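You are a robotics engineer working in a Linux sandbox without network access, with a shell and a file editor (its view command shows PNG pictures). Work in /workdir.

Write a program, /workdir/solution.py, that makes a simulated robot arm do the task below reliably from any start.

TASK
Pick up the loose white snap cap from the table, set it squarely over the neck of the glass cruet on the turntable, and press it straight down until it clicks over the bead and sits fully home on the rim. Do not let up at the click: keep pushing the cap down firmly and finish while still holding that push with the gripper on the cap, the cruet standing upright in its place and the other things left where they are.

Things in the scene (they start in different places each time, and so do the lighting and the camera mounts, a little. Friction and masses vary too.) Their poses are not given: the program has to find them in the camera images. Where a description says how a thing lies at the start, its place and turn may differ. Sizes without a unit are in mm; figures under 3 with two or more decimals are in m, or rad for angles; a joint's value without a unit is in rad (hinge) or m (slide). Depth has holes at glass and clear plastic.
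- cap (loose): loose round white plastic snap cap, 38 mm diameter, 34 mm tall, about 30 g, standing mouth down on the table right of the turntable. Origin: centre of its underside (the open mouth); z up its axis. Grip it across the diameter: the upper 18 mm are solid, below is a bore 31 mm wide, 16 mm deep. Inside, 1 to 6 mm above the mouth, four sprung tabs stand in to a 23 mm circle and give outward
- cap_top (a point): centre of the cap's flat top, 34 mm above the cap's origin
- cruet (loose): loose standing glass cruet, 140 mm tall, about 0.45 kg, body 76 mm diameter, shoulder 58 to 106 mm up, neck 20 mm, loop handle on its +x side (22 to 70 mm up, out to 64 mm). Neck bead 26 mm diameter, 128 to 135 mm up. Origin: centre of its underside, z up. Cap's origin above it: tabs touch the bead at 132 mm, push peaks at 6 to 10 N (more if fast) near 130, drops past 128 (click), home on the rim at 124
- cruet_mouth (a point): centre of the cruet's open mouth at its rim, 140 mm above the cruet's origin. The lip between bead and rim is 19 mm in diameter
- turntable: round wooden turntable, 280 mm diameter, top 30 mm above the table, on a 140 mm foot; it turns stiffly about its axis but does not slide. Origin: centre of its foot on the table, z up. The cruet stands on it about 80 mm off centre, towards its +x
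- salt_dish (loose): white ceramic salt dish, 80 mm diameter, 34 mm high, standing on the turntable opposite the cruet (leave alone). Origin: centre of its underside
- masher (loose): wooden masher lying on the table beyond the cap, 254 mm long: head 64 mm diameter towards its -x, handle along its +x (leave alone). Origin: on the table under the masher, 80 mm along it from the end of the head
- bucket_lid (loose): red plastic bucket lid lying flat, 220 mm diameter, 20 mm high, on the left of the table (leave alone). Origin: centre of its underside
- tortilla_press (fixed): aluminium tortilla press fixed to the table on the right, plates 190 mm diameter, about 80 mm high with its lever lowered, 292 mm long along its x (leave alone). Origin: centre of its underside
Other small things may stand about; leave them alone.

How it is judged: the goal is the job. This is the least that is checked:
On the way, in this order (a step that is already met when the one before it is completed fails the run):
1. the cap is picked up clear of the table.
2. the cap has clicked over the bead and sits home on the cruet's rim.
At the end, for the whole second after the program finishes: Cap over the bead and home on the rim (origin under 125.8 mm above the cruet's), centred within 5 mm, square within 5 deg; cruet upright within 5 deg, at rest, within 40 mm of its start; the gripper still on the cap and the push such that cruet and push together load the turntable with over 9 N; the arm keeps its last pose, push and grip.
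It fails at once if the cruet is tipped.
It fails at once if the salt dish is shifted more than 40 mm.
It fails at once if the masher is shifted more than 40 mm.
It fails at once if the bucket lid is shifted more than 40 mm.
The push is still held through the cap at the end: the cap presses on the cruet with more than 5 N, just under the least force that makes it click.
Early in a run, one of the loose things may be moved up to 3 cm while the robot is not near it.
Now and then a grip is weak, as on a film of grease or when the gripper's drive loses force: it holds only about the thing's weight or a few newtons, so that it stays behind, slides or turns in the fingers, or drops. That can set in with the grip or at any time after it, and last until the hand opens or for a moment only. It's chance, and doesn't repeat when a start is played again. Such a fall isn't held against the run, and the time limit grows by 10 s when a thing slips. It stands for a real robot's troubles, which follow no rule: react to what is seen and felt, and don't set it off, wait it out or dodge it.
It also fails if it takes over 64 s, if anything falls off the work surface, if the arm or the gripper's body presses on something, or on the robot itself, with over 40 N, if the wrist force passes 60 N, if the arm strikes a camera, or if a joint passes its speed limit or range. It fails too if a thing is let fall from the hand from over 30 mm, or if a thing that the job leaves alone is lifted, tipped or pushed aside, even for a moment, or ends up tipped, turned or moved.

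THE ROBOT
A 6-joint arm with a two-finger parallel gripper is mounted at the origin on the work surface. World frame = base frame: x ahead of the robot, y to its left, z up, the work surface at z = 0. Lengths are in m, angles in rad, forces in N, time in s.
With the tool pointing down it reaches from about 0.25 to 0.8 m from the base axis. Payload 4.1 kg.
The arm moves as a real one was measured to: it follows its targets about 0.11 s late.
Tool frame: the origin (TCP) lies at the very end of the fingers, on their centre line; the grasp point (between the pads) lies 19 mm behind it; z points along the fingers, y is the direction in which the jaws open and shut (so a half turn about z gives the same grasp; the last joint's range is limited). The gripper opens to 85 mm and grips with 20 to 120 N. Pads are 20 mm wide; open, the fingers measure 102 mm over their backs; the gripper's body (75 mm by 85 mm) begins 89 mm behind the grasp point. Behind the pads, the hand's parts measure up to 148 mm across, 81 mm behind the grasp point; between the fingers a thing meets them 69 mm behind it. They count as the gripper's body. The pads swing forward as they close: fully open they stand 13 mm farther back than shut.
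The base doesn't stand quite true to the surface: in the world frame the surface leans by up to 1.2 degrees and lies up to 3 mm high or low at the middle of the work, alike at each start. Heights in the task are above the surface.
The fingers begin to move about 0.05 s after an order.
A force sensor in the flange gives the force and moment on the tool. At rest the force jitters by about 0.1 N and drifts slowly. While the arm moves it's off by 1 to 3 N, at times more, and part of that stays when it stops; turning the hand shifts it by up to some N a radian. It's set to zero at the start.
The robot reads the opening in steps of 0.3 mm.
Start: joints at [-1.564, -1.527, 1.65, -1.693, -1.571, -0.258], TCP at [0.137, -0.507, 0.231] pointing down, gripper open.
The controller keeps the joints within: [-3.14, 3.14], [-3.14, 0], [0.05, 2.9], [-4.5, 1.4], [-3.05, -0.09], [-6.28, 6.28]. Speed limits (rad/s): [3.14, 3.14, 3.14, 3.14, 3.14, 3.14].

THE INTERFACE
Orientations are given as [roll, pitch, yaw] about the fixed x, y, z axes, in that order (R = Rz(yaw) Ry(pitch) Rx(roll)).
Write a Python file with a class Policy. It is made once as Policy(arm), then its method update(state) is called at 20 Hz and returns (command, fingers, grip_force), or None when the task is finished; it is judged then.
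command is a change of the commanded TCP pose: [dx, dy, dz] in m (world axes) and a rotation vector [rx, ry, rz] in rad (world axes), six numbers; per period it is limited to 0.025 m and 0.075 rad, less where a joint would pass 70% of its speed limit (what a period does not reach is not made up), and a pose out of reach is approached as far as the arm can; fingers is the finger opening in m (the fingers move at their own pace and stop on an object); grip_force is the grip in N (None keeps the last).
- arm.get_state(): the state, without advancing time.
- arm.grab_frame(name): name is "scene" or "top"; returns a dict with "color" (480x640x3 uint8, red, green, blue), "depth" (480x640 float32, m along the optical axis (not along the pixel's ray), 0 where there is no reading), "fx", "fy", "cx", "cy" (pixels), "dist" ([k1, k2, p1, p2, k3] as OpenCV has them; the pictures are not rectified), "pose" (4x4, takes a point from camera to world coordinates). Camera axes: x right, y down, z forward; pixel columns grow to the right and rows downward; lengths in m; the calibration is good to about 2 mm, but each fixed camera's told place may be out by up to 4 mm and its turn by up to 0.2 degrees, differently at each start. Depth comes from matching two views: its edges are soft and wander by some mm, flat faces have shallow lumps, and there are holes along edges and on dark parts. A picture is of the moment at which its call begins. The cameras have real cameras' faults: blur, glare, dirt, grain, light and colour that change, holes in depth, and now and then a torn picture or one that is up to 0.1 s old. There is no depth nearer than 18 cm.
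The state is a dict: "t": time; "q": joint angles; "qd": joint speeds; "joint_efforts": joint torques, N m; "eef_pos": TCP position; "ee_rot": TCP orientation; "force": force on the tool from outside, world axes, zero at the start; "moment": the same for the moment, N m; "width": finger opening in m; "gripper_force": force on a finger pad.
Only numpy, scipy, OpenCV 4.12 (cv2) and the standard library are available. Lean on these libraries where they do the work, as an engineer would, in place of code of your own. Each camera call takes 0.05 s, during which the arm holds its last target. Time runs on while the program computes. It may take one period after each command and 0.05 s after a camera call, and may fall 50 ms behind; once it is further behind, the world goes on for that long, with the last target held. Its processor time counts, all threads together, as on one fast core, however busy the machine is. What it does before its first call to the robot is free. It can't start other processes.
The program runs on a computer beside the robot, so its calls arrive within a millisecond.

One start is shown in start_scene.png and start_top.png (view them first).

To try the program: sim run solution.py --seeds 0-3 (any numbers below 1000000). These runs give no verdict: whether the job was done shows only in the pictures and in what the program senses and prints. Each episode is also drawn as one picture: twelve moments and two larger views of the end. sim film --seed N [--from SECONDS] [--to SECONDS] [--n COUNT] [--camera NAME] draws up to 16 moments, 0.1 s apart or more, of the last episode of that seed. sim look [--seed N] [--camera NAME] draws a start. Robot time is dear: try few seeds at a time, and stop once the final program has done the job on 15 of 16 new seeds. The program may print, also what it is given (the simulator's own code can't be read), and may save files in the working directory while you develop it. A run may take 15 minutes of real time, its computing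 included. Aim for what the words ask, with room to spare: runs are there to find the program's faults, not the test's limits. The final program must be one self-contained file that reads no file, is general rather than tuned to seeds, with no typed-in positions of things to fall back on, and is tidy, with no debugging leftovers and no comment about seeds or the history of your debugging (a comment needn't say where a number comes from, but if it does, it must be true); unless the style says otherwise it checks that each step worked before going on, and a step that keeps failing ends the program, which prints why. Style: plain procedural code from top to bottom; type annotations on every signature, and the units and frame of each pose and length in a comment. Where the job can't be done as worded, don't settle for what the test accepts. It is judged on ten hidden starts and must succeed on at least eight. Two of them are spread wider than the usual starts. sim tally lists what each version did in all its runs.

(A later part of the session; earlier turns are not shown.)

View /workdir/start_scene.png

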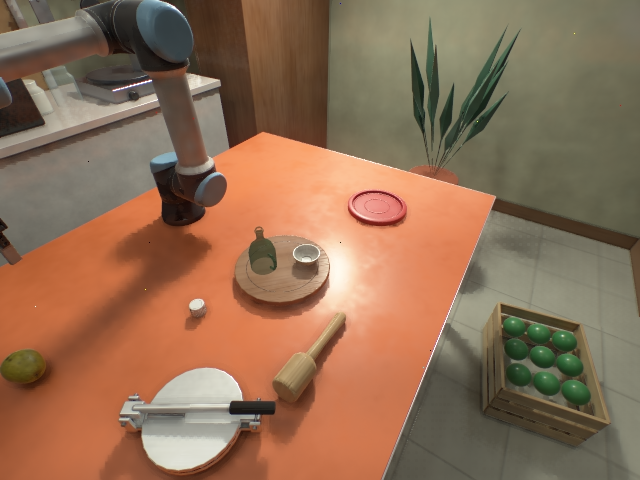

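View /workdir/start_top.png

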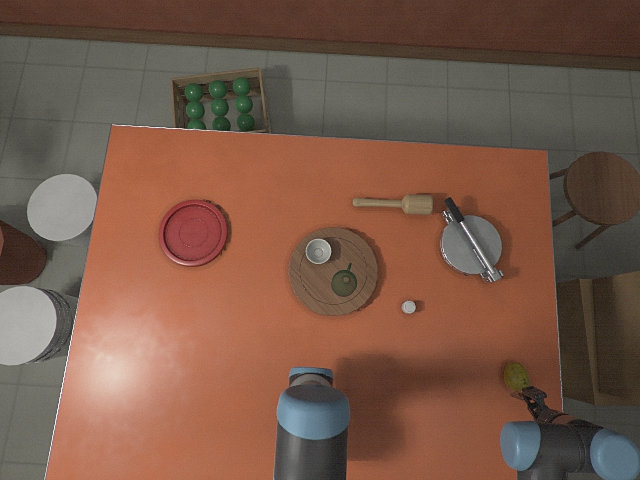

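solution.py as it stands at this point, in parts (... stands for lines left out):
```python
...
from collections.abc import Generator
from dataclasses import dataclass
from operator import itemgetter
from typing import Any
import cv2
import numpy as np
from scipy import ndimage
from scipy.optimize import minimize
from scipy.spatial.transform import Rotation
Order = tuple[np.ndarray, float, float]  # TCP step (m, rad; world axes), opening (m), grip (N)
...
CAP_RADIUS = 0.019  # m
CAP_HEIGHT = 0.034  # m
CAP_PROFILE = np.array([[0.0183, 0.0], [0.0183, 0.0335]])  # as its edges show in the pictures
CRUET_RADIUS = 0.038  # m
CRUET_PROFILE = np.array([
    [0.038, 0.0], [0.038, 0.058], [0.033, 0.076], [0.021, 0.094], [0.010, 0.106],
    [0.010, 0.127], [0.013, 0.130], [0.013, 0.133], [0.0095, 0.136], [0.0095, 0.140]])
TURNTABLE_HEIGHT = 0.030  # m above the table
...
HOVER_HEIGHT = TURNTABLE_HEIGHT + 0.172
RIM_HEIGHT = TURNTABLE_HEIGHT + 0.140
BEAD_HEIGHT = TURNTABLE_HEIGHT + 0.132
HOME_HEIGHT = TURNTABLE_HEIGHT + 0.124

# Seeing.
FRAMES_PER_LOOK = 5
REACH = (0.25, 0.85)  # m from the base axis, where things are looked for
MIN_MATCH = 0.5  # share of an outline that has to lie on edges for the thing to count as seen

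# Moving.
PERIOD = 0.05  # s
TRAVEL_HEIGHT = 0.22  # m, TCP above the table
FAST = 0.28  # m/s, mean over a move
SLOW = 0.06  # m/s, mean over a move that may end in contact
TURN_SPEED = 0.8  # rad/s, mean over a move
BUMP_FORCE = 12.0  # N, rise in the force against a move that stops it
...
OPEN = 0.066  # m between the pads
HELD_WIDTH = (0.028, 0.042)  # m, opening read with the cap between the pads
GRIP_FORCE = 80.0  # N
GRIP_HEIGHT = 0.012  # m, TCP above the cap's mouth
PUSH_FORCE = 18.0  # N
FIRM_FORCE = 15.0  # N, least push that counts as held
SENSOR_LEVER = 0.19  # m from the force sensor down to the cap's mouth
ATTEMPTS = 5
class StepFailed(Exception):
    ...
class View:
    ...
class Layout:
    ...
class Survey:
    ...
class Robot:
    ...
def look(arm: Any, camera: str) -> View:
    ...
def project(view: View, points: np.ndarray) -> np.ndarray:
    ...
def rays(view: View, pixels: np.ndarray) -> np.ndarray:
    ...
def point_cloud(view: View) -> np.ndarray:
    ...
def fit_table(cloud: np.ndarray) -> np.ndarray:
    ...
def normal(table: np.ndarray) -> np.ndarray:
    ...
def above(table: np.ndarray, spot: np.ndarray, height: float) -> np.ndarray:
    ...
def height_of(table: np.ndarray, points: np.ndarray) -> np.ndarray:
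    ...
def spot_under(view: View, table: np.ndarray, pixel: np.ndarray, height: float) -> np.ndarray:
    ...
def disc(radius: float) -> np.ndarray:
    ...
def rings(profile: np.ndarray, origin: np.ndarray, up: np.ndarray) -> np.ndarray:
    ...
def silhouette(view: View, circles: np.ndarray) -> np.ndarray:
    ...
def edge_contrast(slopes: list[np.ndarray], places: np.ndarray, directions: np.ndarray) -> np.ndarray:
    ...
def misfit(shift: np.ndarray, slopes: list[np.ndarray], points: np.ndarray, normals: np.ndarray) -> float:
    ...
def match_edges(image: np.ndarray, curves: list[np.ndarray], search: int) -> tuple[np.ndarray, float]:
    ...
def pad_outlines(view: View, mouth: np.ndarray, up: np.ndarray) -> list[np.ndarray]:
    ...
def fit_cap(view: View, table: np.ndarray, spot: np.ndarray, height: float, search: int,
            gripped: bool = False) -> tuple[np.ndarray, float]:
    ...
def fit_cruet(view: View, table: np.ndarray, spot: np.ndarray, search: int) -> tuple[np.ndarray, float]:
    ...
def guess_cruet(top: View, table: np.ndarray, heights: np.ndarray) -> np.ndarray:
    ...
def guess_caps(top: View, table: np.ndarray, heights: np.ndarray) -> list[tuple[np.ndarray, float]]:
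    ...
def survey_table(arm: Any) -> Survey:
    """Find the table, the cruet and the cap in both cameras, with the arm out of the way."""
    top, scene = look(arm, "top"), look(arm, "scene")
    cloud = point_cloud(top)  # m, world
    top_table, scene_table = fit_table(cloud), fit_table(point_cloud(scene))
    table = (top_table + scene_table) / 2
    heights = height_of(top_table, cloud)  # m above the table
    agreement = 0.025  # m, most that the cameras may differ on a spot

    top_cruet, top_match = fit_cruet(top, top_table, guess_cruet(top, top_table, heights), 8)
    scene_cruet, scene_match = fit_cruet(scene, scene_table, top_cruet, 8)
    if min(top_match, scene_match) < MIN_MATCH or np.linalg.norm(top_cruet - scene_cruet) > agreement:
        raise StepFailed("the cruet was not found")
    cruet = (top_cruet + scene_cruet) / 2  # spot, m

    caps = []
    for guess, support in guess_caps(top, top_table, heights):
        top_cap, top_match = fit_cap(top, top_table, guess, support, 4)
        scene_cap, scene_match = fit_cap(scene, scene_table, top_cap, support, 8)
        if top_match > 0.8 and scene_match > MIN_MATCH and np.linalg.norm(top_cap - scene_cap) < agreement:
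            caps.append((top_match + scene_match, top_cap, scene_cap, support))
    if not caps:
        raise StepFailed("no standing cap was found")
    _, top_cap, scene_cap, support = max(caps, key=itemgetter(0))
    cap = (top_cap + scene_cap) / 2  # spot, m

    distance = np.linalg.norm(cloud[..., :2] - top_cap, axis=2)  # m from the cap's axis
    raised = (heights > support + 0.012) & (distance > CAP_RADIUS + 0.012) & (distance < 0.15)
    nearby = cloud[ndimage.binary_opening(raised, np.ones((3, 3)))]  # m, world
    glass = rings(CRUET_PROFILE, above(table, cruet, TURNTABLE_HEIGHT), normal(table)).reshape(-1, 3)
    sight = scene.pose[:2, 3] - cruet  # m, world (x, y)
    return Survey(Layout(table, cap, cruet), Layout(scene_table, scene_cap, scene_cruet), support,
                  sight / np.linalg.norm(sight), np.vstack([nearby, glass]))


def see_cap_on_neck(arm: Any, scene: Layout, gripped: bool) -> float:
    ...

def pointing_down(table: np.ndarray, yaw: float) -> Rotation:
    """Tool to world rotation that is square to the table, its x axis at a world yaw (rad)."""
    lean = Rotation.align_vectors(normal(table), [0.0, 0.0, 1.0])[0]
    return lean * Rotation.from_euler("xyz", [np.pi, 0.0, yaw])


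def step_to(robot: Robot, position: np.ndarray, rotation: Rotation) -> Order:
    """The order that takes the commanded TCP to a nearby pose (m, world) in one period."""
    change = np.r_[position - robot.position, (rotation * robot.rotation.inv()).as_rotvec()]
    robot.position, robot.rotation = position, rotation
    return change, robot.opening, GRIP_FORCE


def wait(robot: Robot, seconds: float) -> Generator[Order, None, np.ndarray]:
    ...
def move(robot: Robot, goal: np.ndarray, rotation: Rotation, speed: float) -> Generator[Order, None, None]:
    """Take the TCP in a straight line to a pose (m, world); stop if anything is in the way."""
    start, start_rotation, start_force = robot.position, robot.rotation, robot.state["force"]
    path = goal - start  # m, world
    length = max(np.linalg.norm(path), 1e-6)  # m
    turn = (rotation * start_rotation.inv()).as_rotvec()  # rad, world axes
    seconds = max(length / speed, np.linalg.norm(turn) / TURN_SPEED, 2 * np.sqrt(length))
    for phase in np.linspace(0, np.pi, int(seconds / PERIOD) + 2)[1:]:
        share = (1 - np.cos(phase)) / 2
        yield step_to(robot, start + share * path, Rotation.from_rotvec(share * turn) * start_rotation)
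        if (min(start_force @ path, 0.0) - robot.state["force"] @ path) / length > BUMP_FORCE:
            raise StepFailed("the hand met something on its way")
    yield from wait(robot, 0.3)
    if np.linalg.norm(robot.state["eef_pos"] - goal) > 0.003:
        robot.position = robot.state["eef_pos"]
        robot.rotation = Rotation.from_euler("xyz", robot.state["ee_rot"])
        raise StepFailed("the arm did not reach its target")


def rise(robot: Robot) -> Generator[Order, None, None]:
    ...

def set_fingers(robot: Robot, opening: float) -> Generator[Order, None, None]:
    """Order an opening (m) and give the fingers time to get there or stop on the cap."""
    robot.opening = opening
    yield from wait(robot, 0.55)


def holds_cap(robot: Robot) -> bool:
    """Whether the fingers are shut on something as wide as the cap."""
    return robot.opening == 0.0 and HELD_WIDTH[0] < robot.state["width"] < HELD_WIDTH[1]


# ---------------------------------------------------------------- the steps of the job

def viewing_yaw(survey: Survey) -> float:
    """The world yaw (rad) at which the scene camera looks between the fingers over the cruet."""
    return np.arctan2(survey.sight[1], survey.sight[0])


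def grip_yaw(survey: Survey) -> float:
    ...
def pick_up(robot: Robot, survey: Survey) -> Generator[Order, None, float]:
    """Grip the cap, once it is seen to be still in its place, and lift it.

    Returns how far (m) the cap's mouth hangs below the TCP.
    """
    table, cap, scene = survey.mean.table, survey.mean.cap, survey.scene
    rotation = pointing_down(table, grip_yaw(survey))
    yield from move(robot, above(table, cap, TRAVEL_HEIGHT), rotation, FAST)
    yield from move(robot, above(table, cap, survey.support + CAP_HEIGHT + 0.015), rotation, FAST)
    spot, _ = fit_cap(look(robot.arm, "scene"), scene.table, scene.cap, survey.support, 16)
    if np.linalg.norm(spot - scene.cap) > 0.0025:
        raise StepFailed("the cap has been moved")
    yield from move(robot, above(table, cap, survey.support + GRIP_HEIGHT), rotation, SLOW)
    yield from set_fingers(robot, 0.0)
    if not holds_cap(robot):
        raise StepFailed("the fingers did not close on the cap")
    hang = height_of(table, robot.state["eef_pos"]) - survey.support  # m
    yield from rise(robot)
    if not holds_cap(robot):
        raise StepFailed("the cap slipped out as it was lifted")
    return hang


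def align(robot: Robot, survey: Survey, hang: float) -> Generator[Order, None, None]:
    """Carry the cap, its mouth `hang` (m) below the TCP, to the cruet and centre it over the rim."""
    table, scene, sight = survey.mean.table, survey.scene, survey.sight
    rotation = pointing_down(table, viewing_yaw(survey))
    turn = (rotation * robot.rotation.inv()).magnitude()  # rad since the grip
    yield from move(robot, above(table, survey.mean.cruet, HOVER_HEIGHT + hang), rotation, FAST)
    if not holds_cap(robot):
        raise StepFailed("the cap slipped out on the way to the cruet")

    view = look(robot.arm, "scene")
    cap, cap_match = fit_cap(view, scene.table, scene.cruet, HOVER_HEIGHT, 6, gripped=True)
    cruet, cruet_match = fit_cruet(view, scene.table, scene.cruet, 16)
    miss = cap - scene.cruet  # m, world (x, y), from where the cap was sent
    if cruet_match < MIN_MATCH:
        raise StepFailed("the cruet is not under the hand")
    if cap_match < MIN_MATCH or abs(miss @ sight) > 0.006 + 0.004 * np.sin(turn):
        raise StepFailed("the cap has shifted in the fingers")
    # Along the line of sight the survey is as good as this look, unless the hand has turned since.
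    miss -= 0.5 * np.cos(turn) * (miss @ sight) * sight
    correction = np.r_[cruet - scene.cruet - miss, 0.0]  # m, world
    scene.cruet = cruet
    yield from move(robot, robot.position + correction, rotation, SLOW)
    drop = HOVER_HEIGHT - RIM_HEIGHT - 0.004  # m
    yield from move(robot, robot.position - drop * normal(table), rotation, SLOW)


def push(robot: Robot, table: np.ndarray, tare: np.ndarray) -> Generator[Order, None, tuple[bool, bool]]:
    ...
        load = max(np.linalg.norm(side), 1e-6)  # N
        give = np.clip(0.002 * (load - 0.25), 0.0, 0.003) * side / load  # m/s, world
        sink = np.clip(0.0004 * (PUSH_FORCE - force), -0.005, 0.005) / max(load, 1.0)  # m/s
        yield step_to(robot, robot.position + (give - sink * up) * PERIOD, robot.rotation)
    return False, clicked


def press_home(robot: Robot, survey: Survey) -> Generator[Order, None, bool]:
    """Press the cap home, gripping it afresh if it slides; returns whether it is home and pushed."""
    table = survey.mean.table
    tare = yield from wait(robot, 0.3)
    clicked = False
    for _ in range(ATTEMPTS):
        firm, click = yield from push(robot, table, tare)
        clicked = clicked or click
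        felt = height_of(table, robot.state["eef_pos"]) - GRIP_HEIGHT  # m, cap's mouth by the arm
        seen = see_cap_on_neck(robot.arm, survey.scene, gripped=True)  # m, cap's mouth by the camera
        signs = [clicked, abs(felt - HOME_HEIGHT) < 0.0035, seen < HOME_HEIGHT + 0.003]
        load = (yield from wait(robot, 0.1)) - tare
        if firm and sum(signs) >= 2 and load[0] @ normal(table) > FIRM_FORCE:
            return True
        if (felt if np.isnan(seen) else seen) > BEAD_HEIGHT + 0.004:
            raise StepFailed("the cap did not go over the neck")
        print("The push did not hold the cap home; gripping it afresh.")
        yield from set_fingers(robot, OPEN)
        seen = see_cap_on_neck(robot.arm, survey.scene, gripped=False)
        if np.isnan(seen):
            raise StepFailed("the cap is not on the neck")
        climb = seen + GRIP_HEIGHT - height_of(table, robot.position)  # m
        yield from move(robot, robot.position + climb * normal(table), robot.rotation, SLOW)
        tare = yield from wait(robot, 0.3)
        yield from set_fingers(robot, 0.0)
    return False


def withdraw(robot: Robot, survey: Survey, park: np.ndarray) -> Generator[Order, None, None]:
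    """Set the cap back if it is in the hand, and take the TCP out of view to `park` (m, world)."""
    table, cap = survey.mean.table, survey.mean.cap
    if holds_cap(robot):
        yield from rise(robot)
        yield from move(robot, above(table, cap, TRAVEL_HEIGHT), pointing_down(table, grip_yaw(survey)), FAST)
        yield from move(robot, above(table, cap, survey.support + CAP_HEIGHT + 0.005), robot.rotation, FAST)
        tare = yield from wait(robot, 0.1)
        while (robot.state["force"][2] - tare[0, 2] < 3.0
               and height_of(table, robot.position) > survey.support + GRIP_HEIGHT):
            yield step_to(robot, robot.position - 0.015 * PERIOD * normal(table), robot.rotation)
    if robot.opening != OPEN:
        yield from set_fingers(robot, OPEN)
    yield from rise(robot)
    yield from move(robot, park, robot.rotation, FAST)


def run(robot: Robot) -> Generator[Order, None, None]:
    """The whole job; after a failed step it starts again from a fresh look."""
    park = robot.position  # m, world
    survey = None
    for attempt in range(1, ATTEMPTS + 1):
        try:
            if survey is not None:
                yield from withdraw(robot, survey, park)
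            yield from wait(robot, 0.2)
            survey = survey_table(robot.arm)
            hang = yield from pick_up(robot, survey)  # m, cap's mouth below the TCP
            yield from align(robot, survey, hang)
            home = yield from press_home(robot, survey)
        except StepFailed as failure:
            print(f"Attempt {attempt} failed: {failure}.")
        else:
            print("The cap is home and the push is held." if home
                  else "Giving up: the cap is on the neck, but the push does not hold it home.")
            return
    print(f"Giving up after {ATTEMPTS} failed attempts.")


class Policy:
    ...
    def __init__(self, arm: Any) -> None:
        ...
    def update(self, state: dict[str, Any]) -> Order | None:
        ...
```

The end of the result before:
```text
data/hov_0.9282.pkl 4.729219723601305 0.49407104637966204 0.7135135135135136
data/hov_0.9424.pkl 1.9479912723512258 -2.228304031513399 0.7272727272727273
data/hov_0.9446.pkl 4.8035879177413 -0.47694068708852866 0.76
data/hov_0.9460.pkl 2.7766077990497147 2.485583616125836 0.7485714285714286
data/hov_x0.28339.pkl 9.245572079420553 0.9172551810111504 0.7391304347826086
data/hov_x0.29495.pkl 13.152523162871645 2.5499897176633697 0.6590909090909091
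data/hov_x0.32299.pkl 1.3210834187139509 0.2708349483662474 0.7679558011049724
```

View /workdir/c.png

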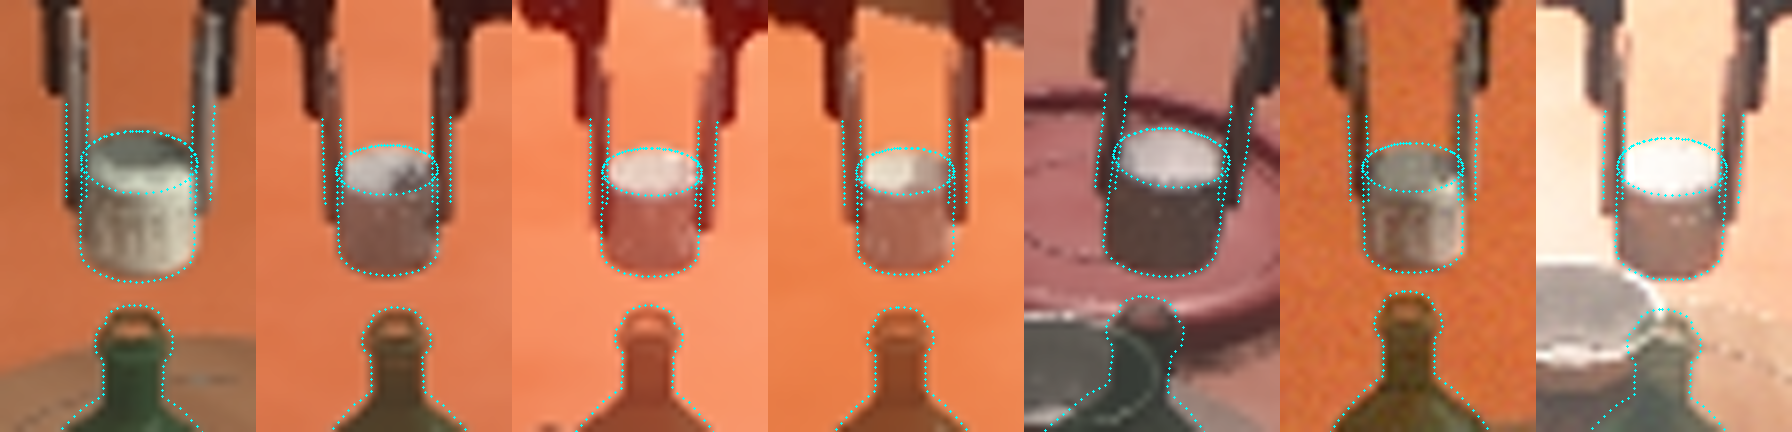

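```bash
cd /workdir; cat solution.py dbg_tail.py > dbg.py; sim run dbg.py --seeds 5-10 | grep -v -e drawn -e printed
```

```text
seed 5: ran (17.97 s, 0.37 s of it while the program computed)
  peaks (forces smoothed over 0.04 s; joint_speed as a share of its limit): {'wrist_N': 16.91, 'joint_speed': 0.29}
     survey cap [ 493.87 -198.81] cruet [440.49 137.1 ] turn 0.00
     cap h0 s16 along -0.3 side -0.1 match 0.84
     hov 0.9315
     cap h202 s6 along 2.8 side -0.7 match 0.56
     cruet 16 [ 0.33 -0.59] 0.90
     push [True, True] t 10.5-16.3 gave along 0.0 side -1.3 felt 124.1 F [-1.51 -0.32 17.78] maxside 1.8 peak 7.7 w 32.4
     cap h162 s4 along 15.0 side -1.9 match 0.64
     seen 122.9
    The cap is home and the push is held.
seed 6: ran (44.62 s, 0.87 s of it while the program computed)
  peaks (forces smoothed over 0.04 s; joint_speed as a share of its limit): {'wrist_N': 17.74, 'joint_speed': 0.3}
     survey cap [ 431.   -174.21] cruet [568.54  87.77] turn 0.00
     cap h0 s16 along 0.1 side 0.0 match 0.82
     hov 0.9272
     cap h202 s6 along 8.5 side -0.5 match 0.75
     cruet 16 [ 0.06 -0.19] 0.78
    Attempt 1 failed: the cap has shifted in the fingers.
     survey cap [ 432.2  -174.38] cruet [568.58  87.63] turn 0.00
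     cap h0 s16 along 0.2 side -0.1 match 0.85
    Attempt 2 failed: the cap slipped out as it was lifted.
     survey cap [ 432.66 -173.63] cruet [568.54  87.77] turn 0.00
     cap h0 s16 along -0.1 side -0.2 match 0.86
     hov 0.9272
     cap h202 s6 along 1.7 side -0.6 match 0.75
     cruet 16 [ 0.01 -0.37] 0.78
     push [True, True] t 37.1-43.0 gave along 0.4 side -0.3 felt 124.1 F [-1.3  -0.13 17.87] maxside 1.8 peak 8.8 w 32.1
     cap h162 s4 along 12.3 side -0.6 match 0.71
     seen 123.3
    The cap is home and the push is held.
seed 7: ran (18.44 s, 0.34 s of it while the program computed)
  peaks (forces smoothed over 0.04 s; joint_speed as a share of its limit): {'wrist_N': 17.54, 'joint_speed': 0.26}
     survey cap [ 517.04 -318.88] cruet [704.98 135.71] turn 0.00
     cap h0 s16 along -0.2 side 0.2 match 0.88
     hov 0.9211
     cap h202 s6 along 1.9 side 0.5 match 0.72
     cruet 16 [ 0.25 -0.36] 0.84
     push [True, True] t 10.8-16.8 gave along 0.1 side -0.1 felt 123.7 F [-0.61 -0.5  17.81] maxside 1.5 peak 7.8 w 32.9
     cap h162 s4 along 13.8 side -0.6 match 0.68
     seen 122.8
    The cap is home and the push is held.
seed 8: ran (41.68 s, 0.82 s of it while the program computed)
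  peaks (forces smoothed over 0.04 s; joint_speed as a share of its limit): {'wrist_N': 17.76, 'joint_speed': 0.31}
     survey cap [ 376.73 -317.9 ] cruet [534.56 167.8 ] turn 0.00
     cap h0 s16 along 5.7 side 15.4 match 0.77
    Attempt 1 failed: the cap has been moved.
     survey cap [ 392.31 -315.01] cruet [534.4  167.99] turn 0.00
     cap h0 s16 along -0.1 side 0.3 match 0.87
     hov 0.9584
     cap h202 s6 along 14.1 side 2.4 match 0.73
     cruet 16 [ 0.15 -0.28] 0.91
    Attempt 2 failed: the cap has shifted in the fingers.
     survey cap [ 394.57 -314.21] cruet [534.45 167.96] turn 0.00
     cap h0 s16 along -0.1 side 0.2 match 0.88
     hov 0.9584
     cap h202 s6 along 2.1 side 2.3 match 0.71
     cruet 16 [ 0. -0.] 0.91
     push [True, True] t 34.3-40.0 gave along -0.1 side -0.5 felt 124.2 F [-0.53  0.46 17.77] maxside 1.7 peak 8.2 w 32.6
     cap h162 s4 along 14.4 side -0.7 match 0.66
     seen 123.5
    The cap is home and the push is held.
seed 9: ran (26.12 s, 0.72 s of it while the program computed)
  peaks (forces smoothed over 0.04 s; joint_speed as a share of its limit): {'wrist_N': 18.21, 'joint_speed': 0.28}
     survey cap [ 513.48 -271.19] cruet [499.73 243.63] turn 0.00
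     cap h0 s16 along 2.1 side 20.2 match 0.82
    Attempt 1 failed: the cap has been moved.
     survey cap [ 532.01 -263.68] cruet [499.73 243.55] turn 0.00
     cap h0 s16 along -0.2 side -0.0 match 0.90
     hov 0.9350
     cap h202 s6 along 1.0 side 1.5 match 0.71
     cruet 16 [-0.25  0.66] 0.96
     push [True, True] t 18.5-24.5 gave along -1.2 side -1.2 felt 123.3 F [-0.68 -0.17 17.96] maxside 1.9 peak 7.2 w 32.1
     cap h162 s4 along 16.4 side 0.1 match 0.65
     seen 122.8
    The cap is home and the push is held.
seed 10: ran (17.49 s, 0.34 s of it while the program computed)
  peaks (forces smoothed over 0.04 s; joint_speed as a share of its limit): {'wrist_N': 17.74, 'joint_speed': 0.29}
     survey cap [ 453.14 -292.25] cruet [449.15 -24.95] turn 0.00
     cap h0 s16 along -0.2 side -0.0 match 0.86
     hov 0.9293
     cap h202 s6 along -1.0 side 1.7 match 0.74
     cruet 16 [ 0. -0.] 0.92
     push [True, True] t 10.0-15.8 gave along -0.8 side -0.2 felt 123.6 F [-0.41  0.27 17.66] maxside 1.8 peak 9.2 w 33.2
     cap h162 s4 along 11.6 side -0.2 match 0.72
     seen 123.6
    The cap is home and the push is held.
6 run
```

```bash
cd /workdir; sed -i 's/^MIN_MATCH = 0.5 /MIN_MATCH = 0.45 /' solution.py; sim film --seed 8 --from 13.5 --to 18 --n 6 --camera scene
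cat > inj_tail.py <<'E'

_al=align
def align(robot,survey,hang):
    first='t_al' not in G;G.setdefault('t_al',robot.state['t'])
    yield from _al(robot,survey,hang)
    if MODE=='aim' and first: yield from move(robot,robot.position+np.r_[survey.sight*VAL,0],robot.rotation,SLOW)
    G.setdefault('t_p',robot.state['t'])
_P=Policy
class Policy(_P):
    def update(s,st):
        o=_P.update(s,st)
        if o is None or G.get('done'): return o
        if MODE=='drop' and st['t']>G.get('t_al',1e9)+VAL:
            G['done']=st['t']>G['t_al']+VAL+.3;return o[0],.042,o[2]
        if MODE=='slack' and st['t']>G.get('t_p',1e9)+VAL:
            if o[1]>0: G['done']=True;return o
            return o[0],.0372,20
        return o
E
inj(){ (cat solution.py dbg_tail.py; echo "MODE='$1';VAL=$2"; cat inj_tail.py) > inj.py; echo "== $1 $2"; sim run inj.py --seeds $3 | grep -v -e printed -e hov -e 'h0 s16' -e 'cruet 16'; }
declare -f inj > inj.sh
inj drop 0.1 5; inj drop 0.7 7; inj drop 1.0 10; inj slack 2.5 5; inj slack 4.6 10; inj aim 0.005 7; inj aim 0.011 10
```

```text
picture: /workdir/pics/part_1_8.png
== drop 0.1
seed 5: ran (30.59 s, 0.69 s of it while the program computed)
  peaks (forces smoothed over 0.04 s; joint_speed as a share of its limit): {'wrist_N': 17.96, 'joint_speed': 0.41}
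     survey cap [ 493.87 -198.81] cruet [440.49 137.1 ] turn 0.00
    Attempt 1 failed: the cap slipped out on the way to the cruet.
     survey cap [ 497.28 -184.94] cruet [440.58 136.9 ] turn 0.00
     cap h202 s6 along 2.6 side -0.6 match 0.56
     push [True, True] t 23.1-28.9 gave along 0.5 side -1.4 felt 124.1 F [-0.35 -0.45 17.85] maxside 1.8 peak 8.2 w 32.4
     cap h162 s4 along 15.4 side -2.2 match 0.61
     seen 122.7
    The cap is home and the push is held.
seed 5 drawn, picture: /workdir/pics/film_28_5.png
1 run
== drop 0.7
seed 7: ran (31.91 s, 0.66 s of it while the program computed)
  peaks (forces smoothed over 0.04 s; joint_speed as a share of its limit): {'wrist_N': 17.47, 'joint_speed': 0.32}
     survey cap [ 517.04 -318.88] cruet [704.98 135.71] turn 0.00
    Attempt 1 failed: the cap slipped out on the way to the cruet.
     survey cap [ 470.58 -127.89] cruet [704.92 135.86] turn 0.00
     cap h202 s6 along 1.7 side 0.4 match 0.71
     push [True, True] t 24.2-30.3 gave along 0.5 side 0.4 felt 123.6 F [-1.13  0.39 17.7 ] maxside 1.8 peak 8.0 w 32.9
     cap h162 s4 along 13.6 side -0.2 match 0.68
     seen 123.0
    The cap is home and the push is held.
seed 7 drawn, picture: /workdir/pics/film_29_7.png
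1 run
== drop 1.0
seed 10: ran (20.16 s, 1.26 s of it while the program computed)
  peaks (forces smoothed over 0.04 s; joint_speed as a share of its limit): {'wrist_N': 47.8, 'joint_speed': 0.34}
     survey cap [ 453.14 -292.25] cruet [449.15 -24.95] turn 0.00
     cap h202 s6 along 1.2 side 5.1 match 0.54
    Attempt 1 failed: the hand met something on its way.
    Attempt 2 failed: no standing cap was found.
    Attempt 3 failed: no standing cap was found.
    Attempt 4 failed: no standing cap was found.
    Attempt 5 failed: no standing cap was found.
    Giving up after 5 failed attempts.
seed 10 drawn, picture: /workdir/pics/film_30_10.png
1 run
== slack 2.5
seed 5: ran (18.11 s, 0.31 s of it while the program computed)
  peaks (forces smoothed over 0.04 s; joint_speed as a share of its limit): {'wrist_N': 17.1, 'joint_speed': 0.29}
     survey cap [ 493.87 -198.81] cruet [440.49 137.1 ] turn 0.00
     cap h202 s6 along 2.8 side -0.6 match 0.55
     push [True, True] t 10.5-16.5 gave along -0.2 side -1.4 felt 123.2 F [-1.33  0.17 17.85] maxside 1.8 peak 7.8 w 37.3
     cap h162 s4 along 13.8 side -0.4 match 0.55
     seen 123.6
    The cap is home and the push is held.
seed 5 drawn, picture: /workdir/pics/film_31_5.png
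1 run
== slack 4.6
seed 10: ran (17.69 s, 0.34 s of it while the program computed)
  peaks (forces smoothed over 0.04 s; joint_speed as a share of its limit): {'wrist_N': 17.88, 'joint_speed': 0.29}
     survey cap [ 453.14 -292.25] cruet [449.15 -24.95] turn 0.00
     cap h202 s6 along -1.1 side 1.4 match 0.74
     push [True, True] t 10.0-16.0 gave along -0.6 side -0.4 felt 122.7 F [-0.41 -0.14 18.17] maxside 1.7 peak 10.2 w 37.3
     cap h162 s4 along 11.6 side -0.4 match 0.75
     seen 123.6
    The cap is home and the push is held.
seed 10 drawn, picture: /workdir/pics/film_32_10.png
1 run
== aim 0.005
seed 7: ran (29.23 s, 0.78 s of it while the program computed)
  peaks (forces smoothed over 0.04 s; joint_speed as a share of its limit): {'wrist_N': 17.73, 'joint_speed': 0.27}
     survey cap [ 517.04 -318.88] cruet [704.98 135.71] turn 0.00
    Attempt 1 failed: the cap slipped out as it was lifted.
     survey cap [ 503.45 -326.05] cruet [704.91 135.7 ] turn 0.00
     cap h202 s6 along 1.7 side 0.5 match 0.68
     push [True, True] t 21.2-27.6 gave along -4.6 side -0.0 felt 123.7 F [ 0.23 -0.3  17.72] maxside 2.1 peak 7.8 w 32.9
     cap h162 s4 along 14.1 side -0.7 match 0.67
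     seen 122.6
    The cap is home and the push is held.
seed 7 drawn, picture: /workdir/pics/film_33_7.png
1 run
== aim 0.011
seed 10: ran (24.86 s, 1.41 s of it while the program computed)
  peaks (forces smoothed over 0.04 s; joint_speed as a share of its limit): {'wrist_N': 16.73, 'joint_speed': 0.34}
     survey cap [ 453.15 -292.2 ] cruet [449.06 -24.81] turn 0.00
     cap h202 s6 along -0.8 side 1.5 match 0.74
     push [True, False] t 10.8-13.6 gave along -0.7 side 0.1 felt 138.4 F [ 0.43 -1.71 17.71] maxside 1.4 peak 17.9 w 33.2
     cap h162 s4 along 1.3 side -0.2 match 0.69
     seen 131.0
    The push did not hold the cap home; gripping it afresh.
     cap h162 s4 along 22.6 side -14.8 match 0.22
     seen nan
    Attempt 1 failed: the cap is not on the neck.
    Attempt 2 failed: no standing cap was found.
    Attempt 3 failed: no standing cap was found.
    Attempt 4 failed: no standing cap was found.
    Attempt 5 failed: no standing cap was found.
    Giving up after 5 failed attempts.
seed 10 drawn, picture: /workdir/pics/film_34_10.png
1 run
```

View /workdir/pics/film_30_10.png

View /workdir/pics/part_1_8.png

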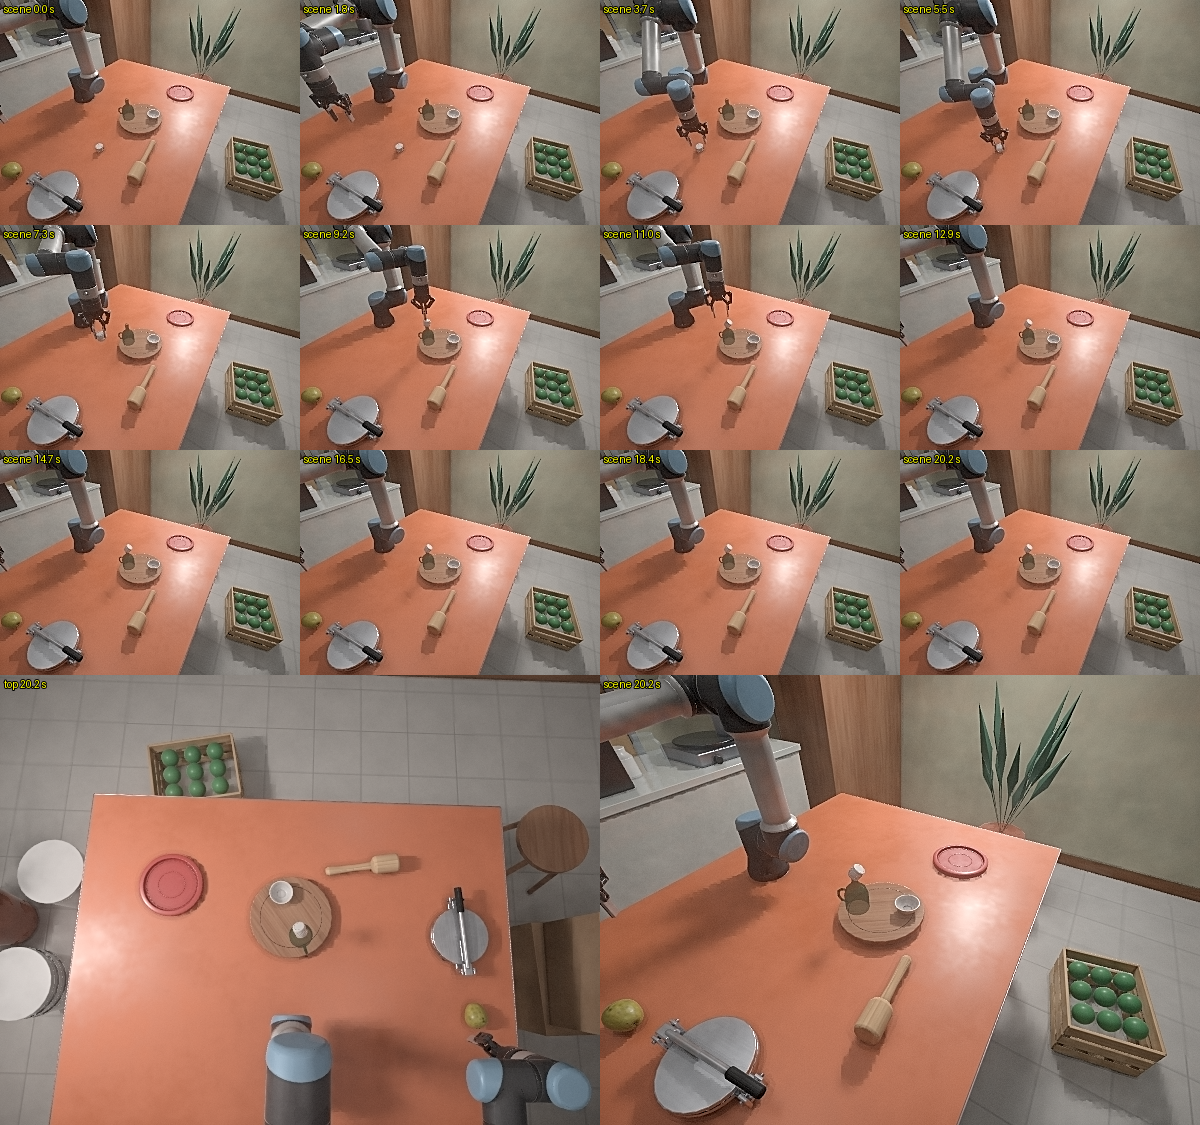

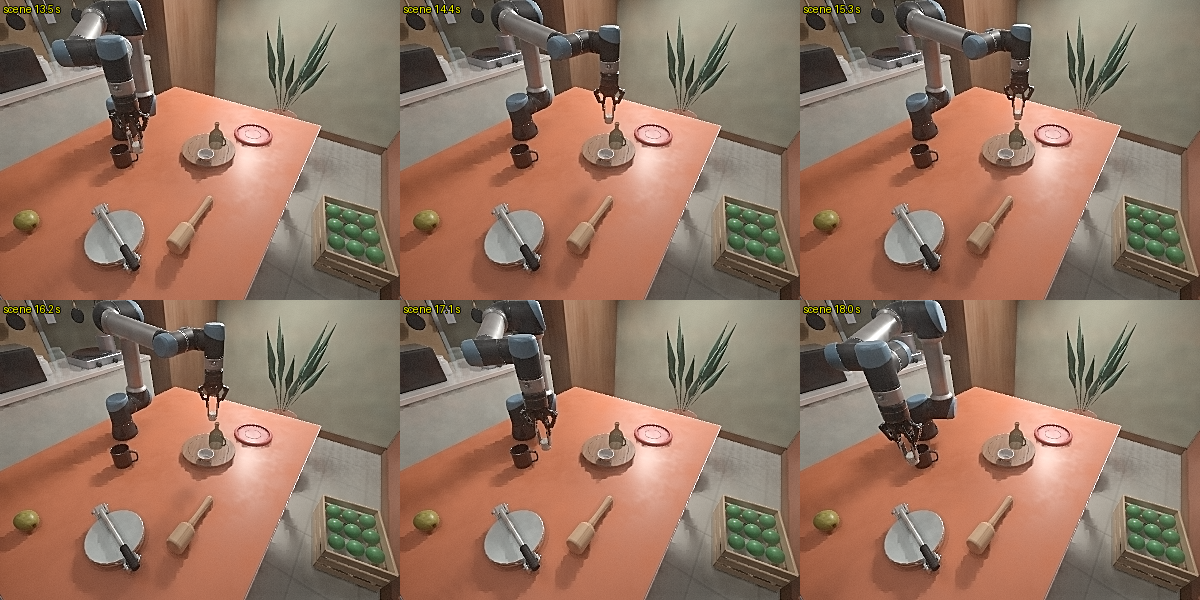

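```bash
cd /workdir; python3 - <<'E'
s=open('solution.py').read()
def rep(a,b,n=1):
    global s
    assert s.count(a)==n,a
    s=s.replace(a,b)
# a lost cap stops any move
a=s.index("def holds_cap");b=s.index("# ---------------------------------------------------------------- the steps")
h=s[a:b];s=s[:a]+s[b:];rep("def step_to(",h+"def step_to(")
rep("; stop if anything is in the way.","; stop on a bump or a lost cap.")
rep("    path = goal - start  # m, world\n","    carrying = holds_cap(robot)\n    path = goal - start  # m, world\n")
rep('''on its way")
''','''on its way")
        if carrying and not holds_cap(robot):
            raise StepFailed("the cap slipped out of the fingers")
''')
rep('''    if not holds_cap(robot):
        raise StepFailed("the cap slipped out on the way to the cruet")
''','')
rep("RIM_HEIGHT - 0.004  # m\n    yield from move(robot, robot.position - drop * normal(table), rotation, SLOW)","RIM_HEIGHT - 0.006  # m\n    yield from move(robot, robot.position - drop * normal(table), rotation, SLOW / 2)")
rep("0.006 + 0.004 * np.sin(turn)","0.0075 + 0.003 * np.sin(turn)")
rep("is as good as this look, unless","is trusted more than this look, unless")
rep("0.5 * np.cos(turn)","0.6 * np.cos(turn)")
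# cap on the neck
rep('''    caps = []
    for guess, support in guess_caps(top, top_table, heights):
''','''    guesses = guess_caps(top, top_table, heights)
    crown = above(top_table, top_cruet, BEAD_HEIGHT + CAP_HEIGHT)  # m, world: top of a cap on the neck
    if np.count_nonzero(np.linalg.norm(cloud - crown, axis=2) < CAP_RADIUS) > 20:
        guesses.append((top_cruet, BEAD_HEIGHT))
    caps = []
    for guess, support in guesses:
''')
a=s.index("def press_home");b=s.index("def withdraw")
s=s[:a]+'''def grip_on_neck(robot: Robot, survey: Survey) -> Generator[Order, None, np.ndarray]:
    """Take a fresh grip on a cap that sits on the neck, under or between the fingers.

    Returns the force (N) and moment (N m) without contact, in world axes.
    """
    table = survey.mean.table
    yield from set_fingers(robot, OPEN)
    seen = see_cap_on_neck(robot.arm, survey.scene, gripped=False)  # m above the table
    if np.isnan(seen):
        raise StepFailed("the cap is not on the neck")
    climb = seen + GRIP_HEIGHT - height_of(table, robot.position)  # m
    yield from move(robot, robot.position + climb * normal(table), robot.rotation, SLOW)
    tare = yield from wait(robot, 0.3)
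    yield from set_fingers(robot, 0.0)
    if not holds_cap(robot):
        raise StepFailed("the fingers did not close on the cap on the neck")
    return tare


def press_home(robot: Robot, survey: Survey, tare: np.ndarray) -> Generator[Order, None, bool]:
    """Press the cap home, gripping it afresh if it slides; returns whether it is home and pushed.

    `tare` is the force (N) and moment (N m) without contact, in world axes.
    """
    table = survey.mean.table
    clicked = False
    for attempt in range(ATTEMPTS):
        if attempt > 0:
            print("The push did not hold the cap home; gripping it afresh.")
            tare = yield from grip_on_neck(robot, survey)
        firm, click = yield from push(robot, table, tare)
        clicked = clicked or click
        felt = height_of(table, robot.state["eef_pos"]) - GRIP_HEIGHT  # m, mouth's height by the arm
        seen = see_cap_on_neck(robot.arm, survey.scene, gripped=True)  # m, the same by the camera
        signs_of_home = [clicked, abs(felt - HOME_HEIGHT) < 0.0035, seen < HOME_HEIGHT + 0.002]
        load = (yield from wait(robot, 0.1)) - tare  # N and N m, world axes
        if firm and sum(signs_of_home) >= 2 and load[0] @ normal(table) > FIRM_FORCE:
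            return True
        if not clicked and np.fmax(felt, seen) > BEAD_HEIGHT + 0.002:
            raise StepFailed("the cap did not go over the neck")
    return False


'''+s[b:]
rep('''            hang = yield from pick_up(robot, survey)  # m, cap's mouth below the TCP
            yield from align(robot, survey, hang)
            home = yield from press_home(robot, survey)
''','''            if survey.support == BEAD_HEIGHT:
                # The cap has dropped onto the neck and can be pressed where it is.
                over_cruet = above(survey.mean.table, survey.mean.cruet, TRAVEL_HEIGHT)  # m, world
                yield from move(robot, over_cruet, pointing_down(survey.mean.table, viewing_yaw(survey)), FAST)
                tare = yield from grip_on_neck(robot, survey)
            else:
                hang = yield from pick_up(robot, survey)  # m, cap's mouth below the TCP
                yield from align(robot, survey, hang)
                tare = yield from wait(robot, 0.3)
            home = yield from press_home(robot, survey, tare)
''')
rep("np.fmax(felt, seen) > BEAD_HEIGHT + 0.002","(felt > BEAD_HEIGHT or seen > BEAD_HEIGHT + 0.005)")
open('solution.py','w').write(s)
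E
sed -i 's/\.0372,20/.0383,20/' inj_tail.py; . ./inj.sh
inj drop 2.3 10; inj slack 2.9 5; inj slack 5.0 10; inj aim 0.011 10;  inj drop 0.6 5
```

```text
== drop 2.3
seed 10: ran (20.34 s, 1.24 s of it while the program computed)
  peaks (forces smoothed over 0.04 s; joint_speed as a share of its limit): {'wrist_N': 14.65, 'joint_speed': 0.35}
     survey cap [ 453.14 -292.25] cruet [449.15 -24.95] turn 0.00
     cap h202 s6 along -1.0 side 1.7 match 0.76
    Attempt 1 failed: the hand met something on its way.
     cap h162 s4 along 1.9 side 11.8 match 0.73
     cap h162 s8 along 10.6 side 1.5 match 0.44
    Attempt 2 failed: no standing cap was found.
     cap h162 s4 along 1.9 side 11.8 match 0.73
     cap h162 s8 along 10.7 side 1.7 match 0.44
    Attempt 3 failed: no standing cap was found.
     cap h162 s4 along 2.0 side 11.8 match 0.73
     cap h162 s8 along 10.6 side 1.8 match 0.44
    Attempt 4 failed: no standing cap was found.
     cap h162 s4 along 2.1 side 11.9 match 0.73
     cap h162 s8 along 10.6 side 1.8 match 0.44
    Attempt 5 failed: no standing cap was found.
    Giving up after 5 failed attempts.
seed 10 drawn, picture: /workdir/pics/film_35_10.png
1 run
== slack 2.9
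seed 5: ran (24.38 s, 0.43 s of it while the program computed)
  peaks (forces smoothed over 0.04 s; joint_speed as a share of its limit): {'wrist_N': 17.36, 'joint_speed': 0.29}
     survey cap [ 493.87 -198.81] cruet [440.49 137.1 ] turn 0.00
     cap h202 s6 along 3.0 side -0.7 match 0.57
     push [False, False] t 11.0-17.1 gave along 0.4 side -0.1 felt 116.8 F [-0.72 -1.04  0.91] maxside 0.5 peak 1.3 w 38.3
     cap h162 s4 along -2.7 side 9.2 match 0.53
     seen 133.7
    The push did not hold the cap home; gripping it afresh.
     cap h162 s4 along 1.3 side 0.3 match 0.75
     seen 131.2
     push [True, True] t 19.6-22.7 gave along -0.6 side -0.6 felt 123.6 F [ 0.53 -0.4  18.16] maxside 1.8 peak 7.5 w 32.4
     cap h162 s4 along 14.9 side -2.1 match 0.61
     seen 123.0
    The cap is home and the push is held.
seed 5 drawn, picture: /workdir/pics/film_36_5.png
1 run
== slack 5.0
seed 10: ran (22.31 s, 0.46 s of it while the program computed)
  peaks (forces smoothed over 0.04 s; joint_speed as a share of its limit): {'wrist_N': 17.75, 'joint_speed': 0.29}
     survey cap [ 453.14 -292.25] cruet [449.15 -24.95] turn 0.00
     cap h202 s6 along -1.0 side 1.7 match 0.74
     push [False, True] t 10.5-16.7 gave along -0.2 side 0.2 felt 116.9 F [0.3  0.01 0.36] maxside 1.5 peak 8.9 w 38.3
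     cap h162 s4 along 10.7 side -0.0 match 0.76
     seen 124.3
    The push did not hold the cap home; gripping it afresh.
     cap h162 s4 along 11.8 side 0.6 match 0.86
     seen 123.5
     push [True, False] t 19.2-20.7 gave along -0.4 side -0.1 felt 123.5 F [-1.17  0.07 17.97] maxside 1.4 peak 7.8 w 33.2
     cap h162 s4 along 12.2 side 0.3 match 0.71
     seen 123.2
    The cap is home and the push is held.
seed 10 drawn, picture: /workdir/pics/film_37_10.png
1 run
== aim 0.011
seed 10: ran (41.36 s, 0.66 s of it while the program computed)
  peaks (forces smoothed over 0.04 s; joint_speed as a share of its limit): {'wrist_N': 18.65, 'joint_speed': 0.29}
     survey cap [ 453.14 -292.25] cruet [449.15 -24.95] turn 0.00
     cap h202 s6 along -1.0 side 1.6 match 0.74
     push [True, False] t 10.9-14.0 gave along -0.3 side 0.1 felt 138.4 F [ 1.29 -1.41 17.94] maxside 1.3 peak 18.1 w 33.2
     cap h162 s4 along 1.2 side -0.2 match 0.68
     seen 131.2
    Attempt 1 failed: the cap did not go over the neck.
     survey cap [ 454.72 -291.17] cruet [449.2  -24.99] turn 0.00
     cap h202 s6 along -0.9 side 1.8 match 0.76
     push [True, True] t 33.5-39.7 gave along 0.0 side -0.0 felt 123.5 F [-0.49  0.05 17.75] maxside 1.9 peak 8.7 w 33.2
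     cap h162 s4 along 11.9 side -0.2 match 0.72
     seen 123.4
    The cap is home and the push is held.
seed 10 drawn, picture: /workdir/pics/film_38_10.png
1 run
== drop 0.6
seed 5: ran (61.43 s, 1.48 s of it while the program computed)
  peaks (forces smoothed over 0.04 s; joint_speed as a share of its limit): {'wrist_N': 21.75, 'joint_speed': 0.41}
     survey cap [ 493.87 -198.81] cruet [440.49 137.1 ] turn 0.00
    Attempt 1 failed: the cap slipped out of the fingers.
     survey cap [ 336.6  -190.95] cruet [440.61 137.09] turn 0.00
     cap h202 s6 along 7.4 side -3.0 match 0.51
     push [True, False] t 22.7-25.6 gave along 0.1 side -0.1 felt 139.7 F [-0.74 -0.91 17.94] maxside 1.3 peak 18.1 w 38.0
     cap h162 s4 along -12.4 side 3.7 match 0.51
     seen 139.3
    Attempt 2 failed: the cap did not go over the neck.
    Attempt 3 failed: no standing cap was found.
     survey cap [ 337.9  -189.74] cruet [440.78 136.77] turn 0.00
     cap h202 s6 along -3.7 side -2.7 match 0.60
     push [True, False] t 47.0-49.9 gave along 0.3 side 0.2 felt 138.8 F [-0.71 -1.02 18.28] maxside 1.2 peak 18.3 w 30.3
     cap h162 s4 along -14.5 side 0.2 match 0.55
     seen 140.5
    Attempt 4 failed: the cap did not go over the neck.
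    Attempt 5 failed: no standing cap was found.
    Giving up after 5 failed attempts.
seed 5 drawn, picture: /workdir/pics/film_39_5.png
1 run
```

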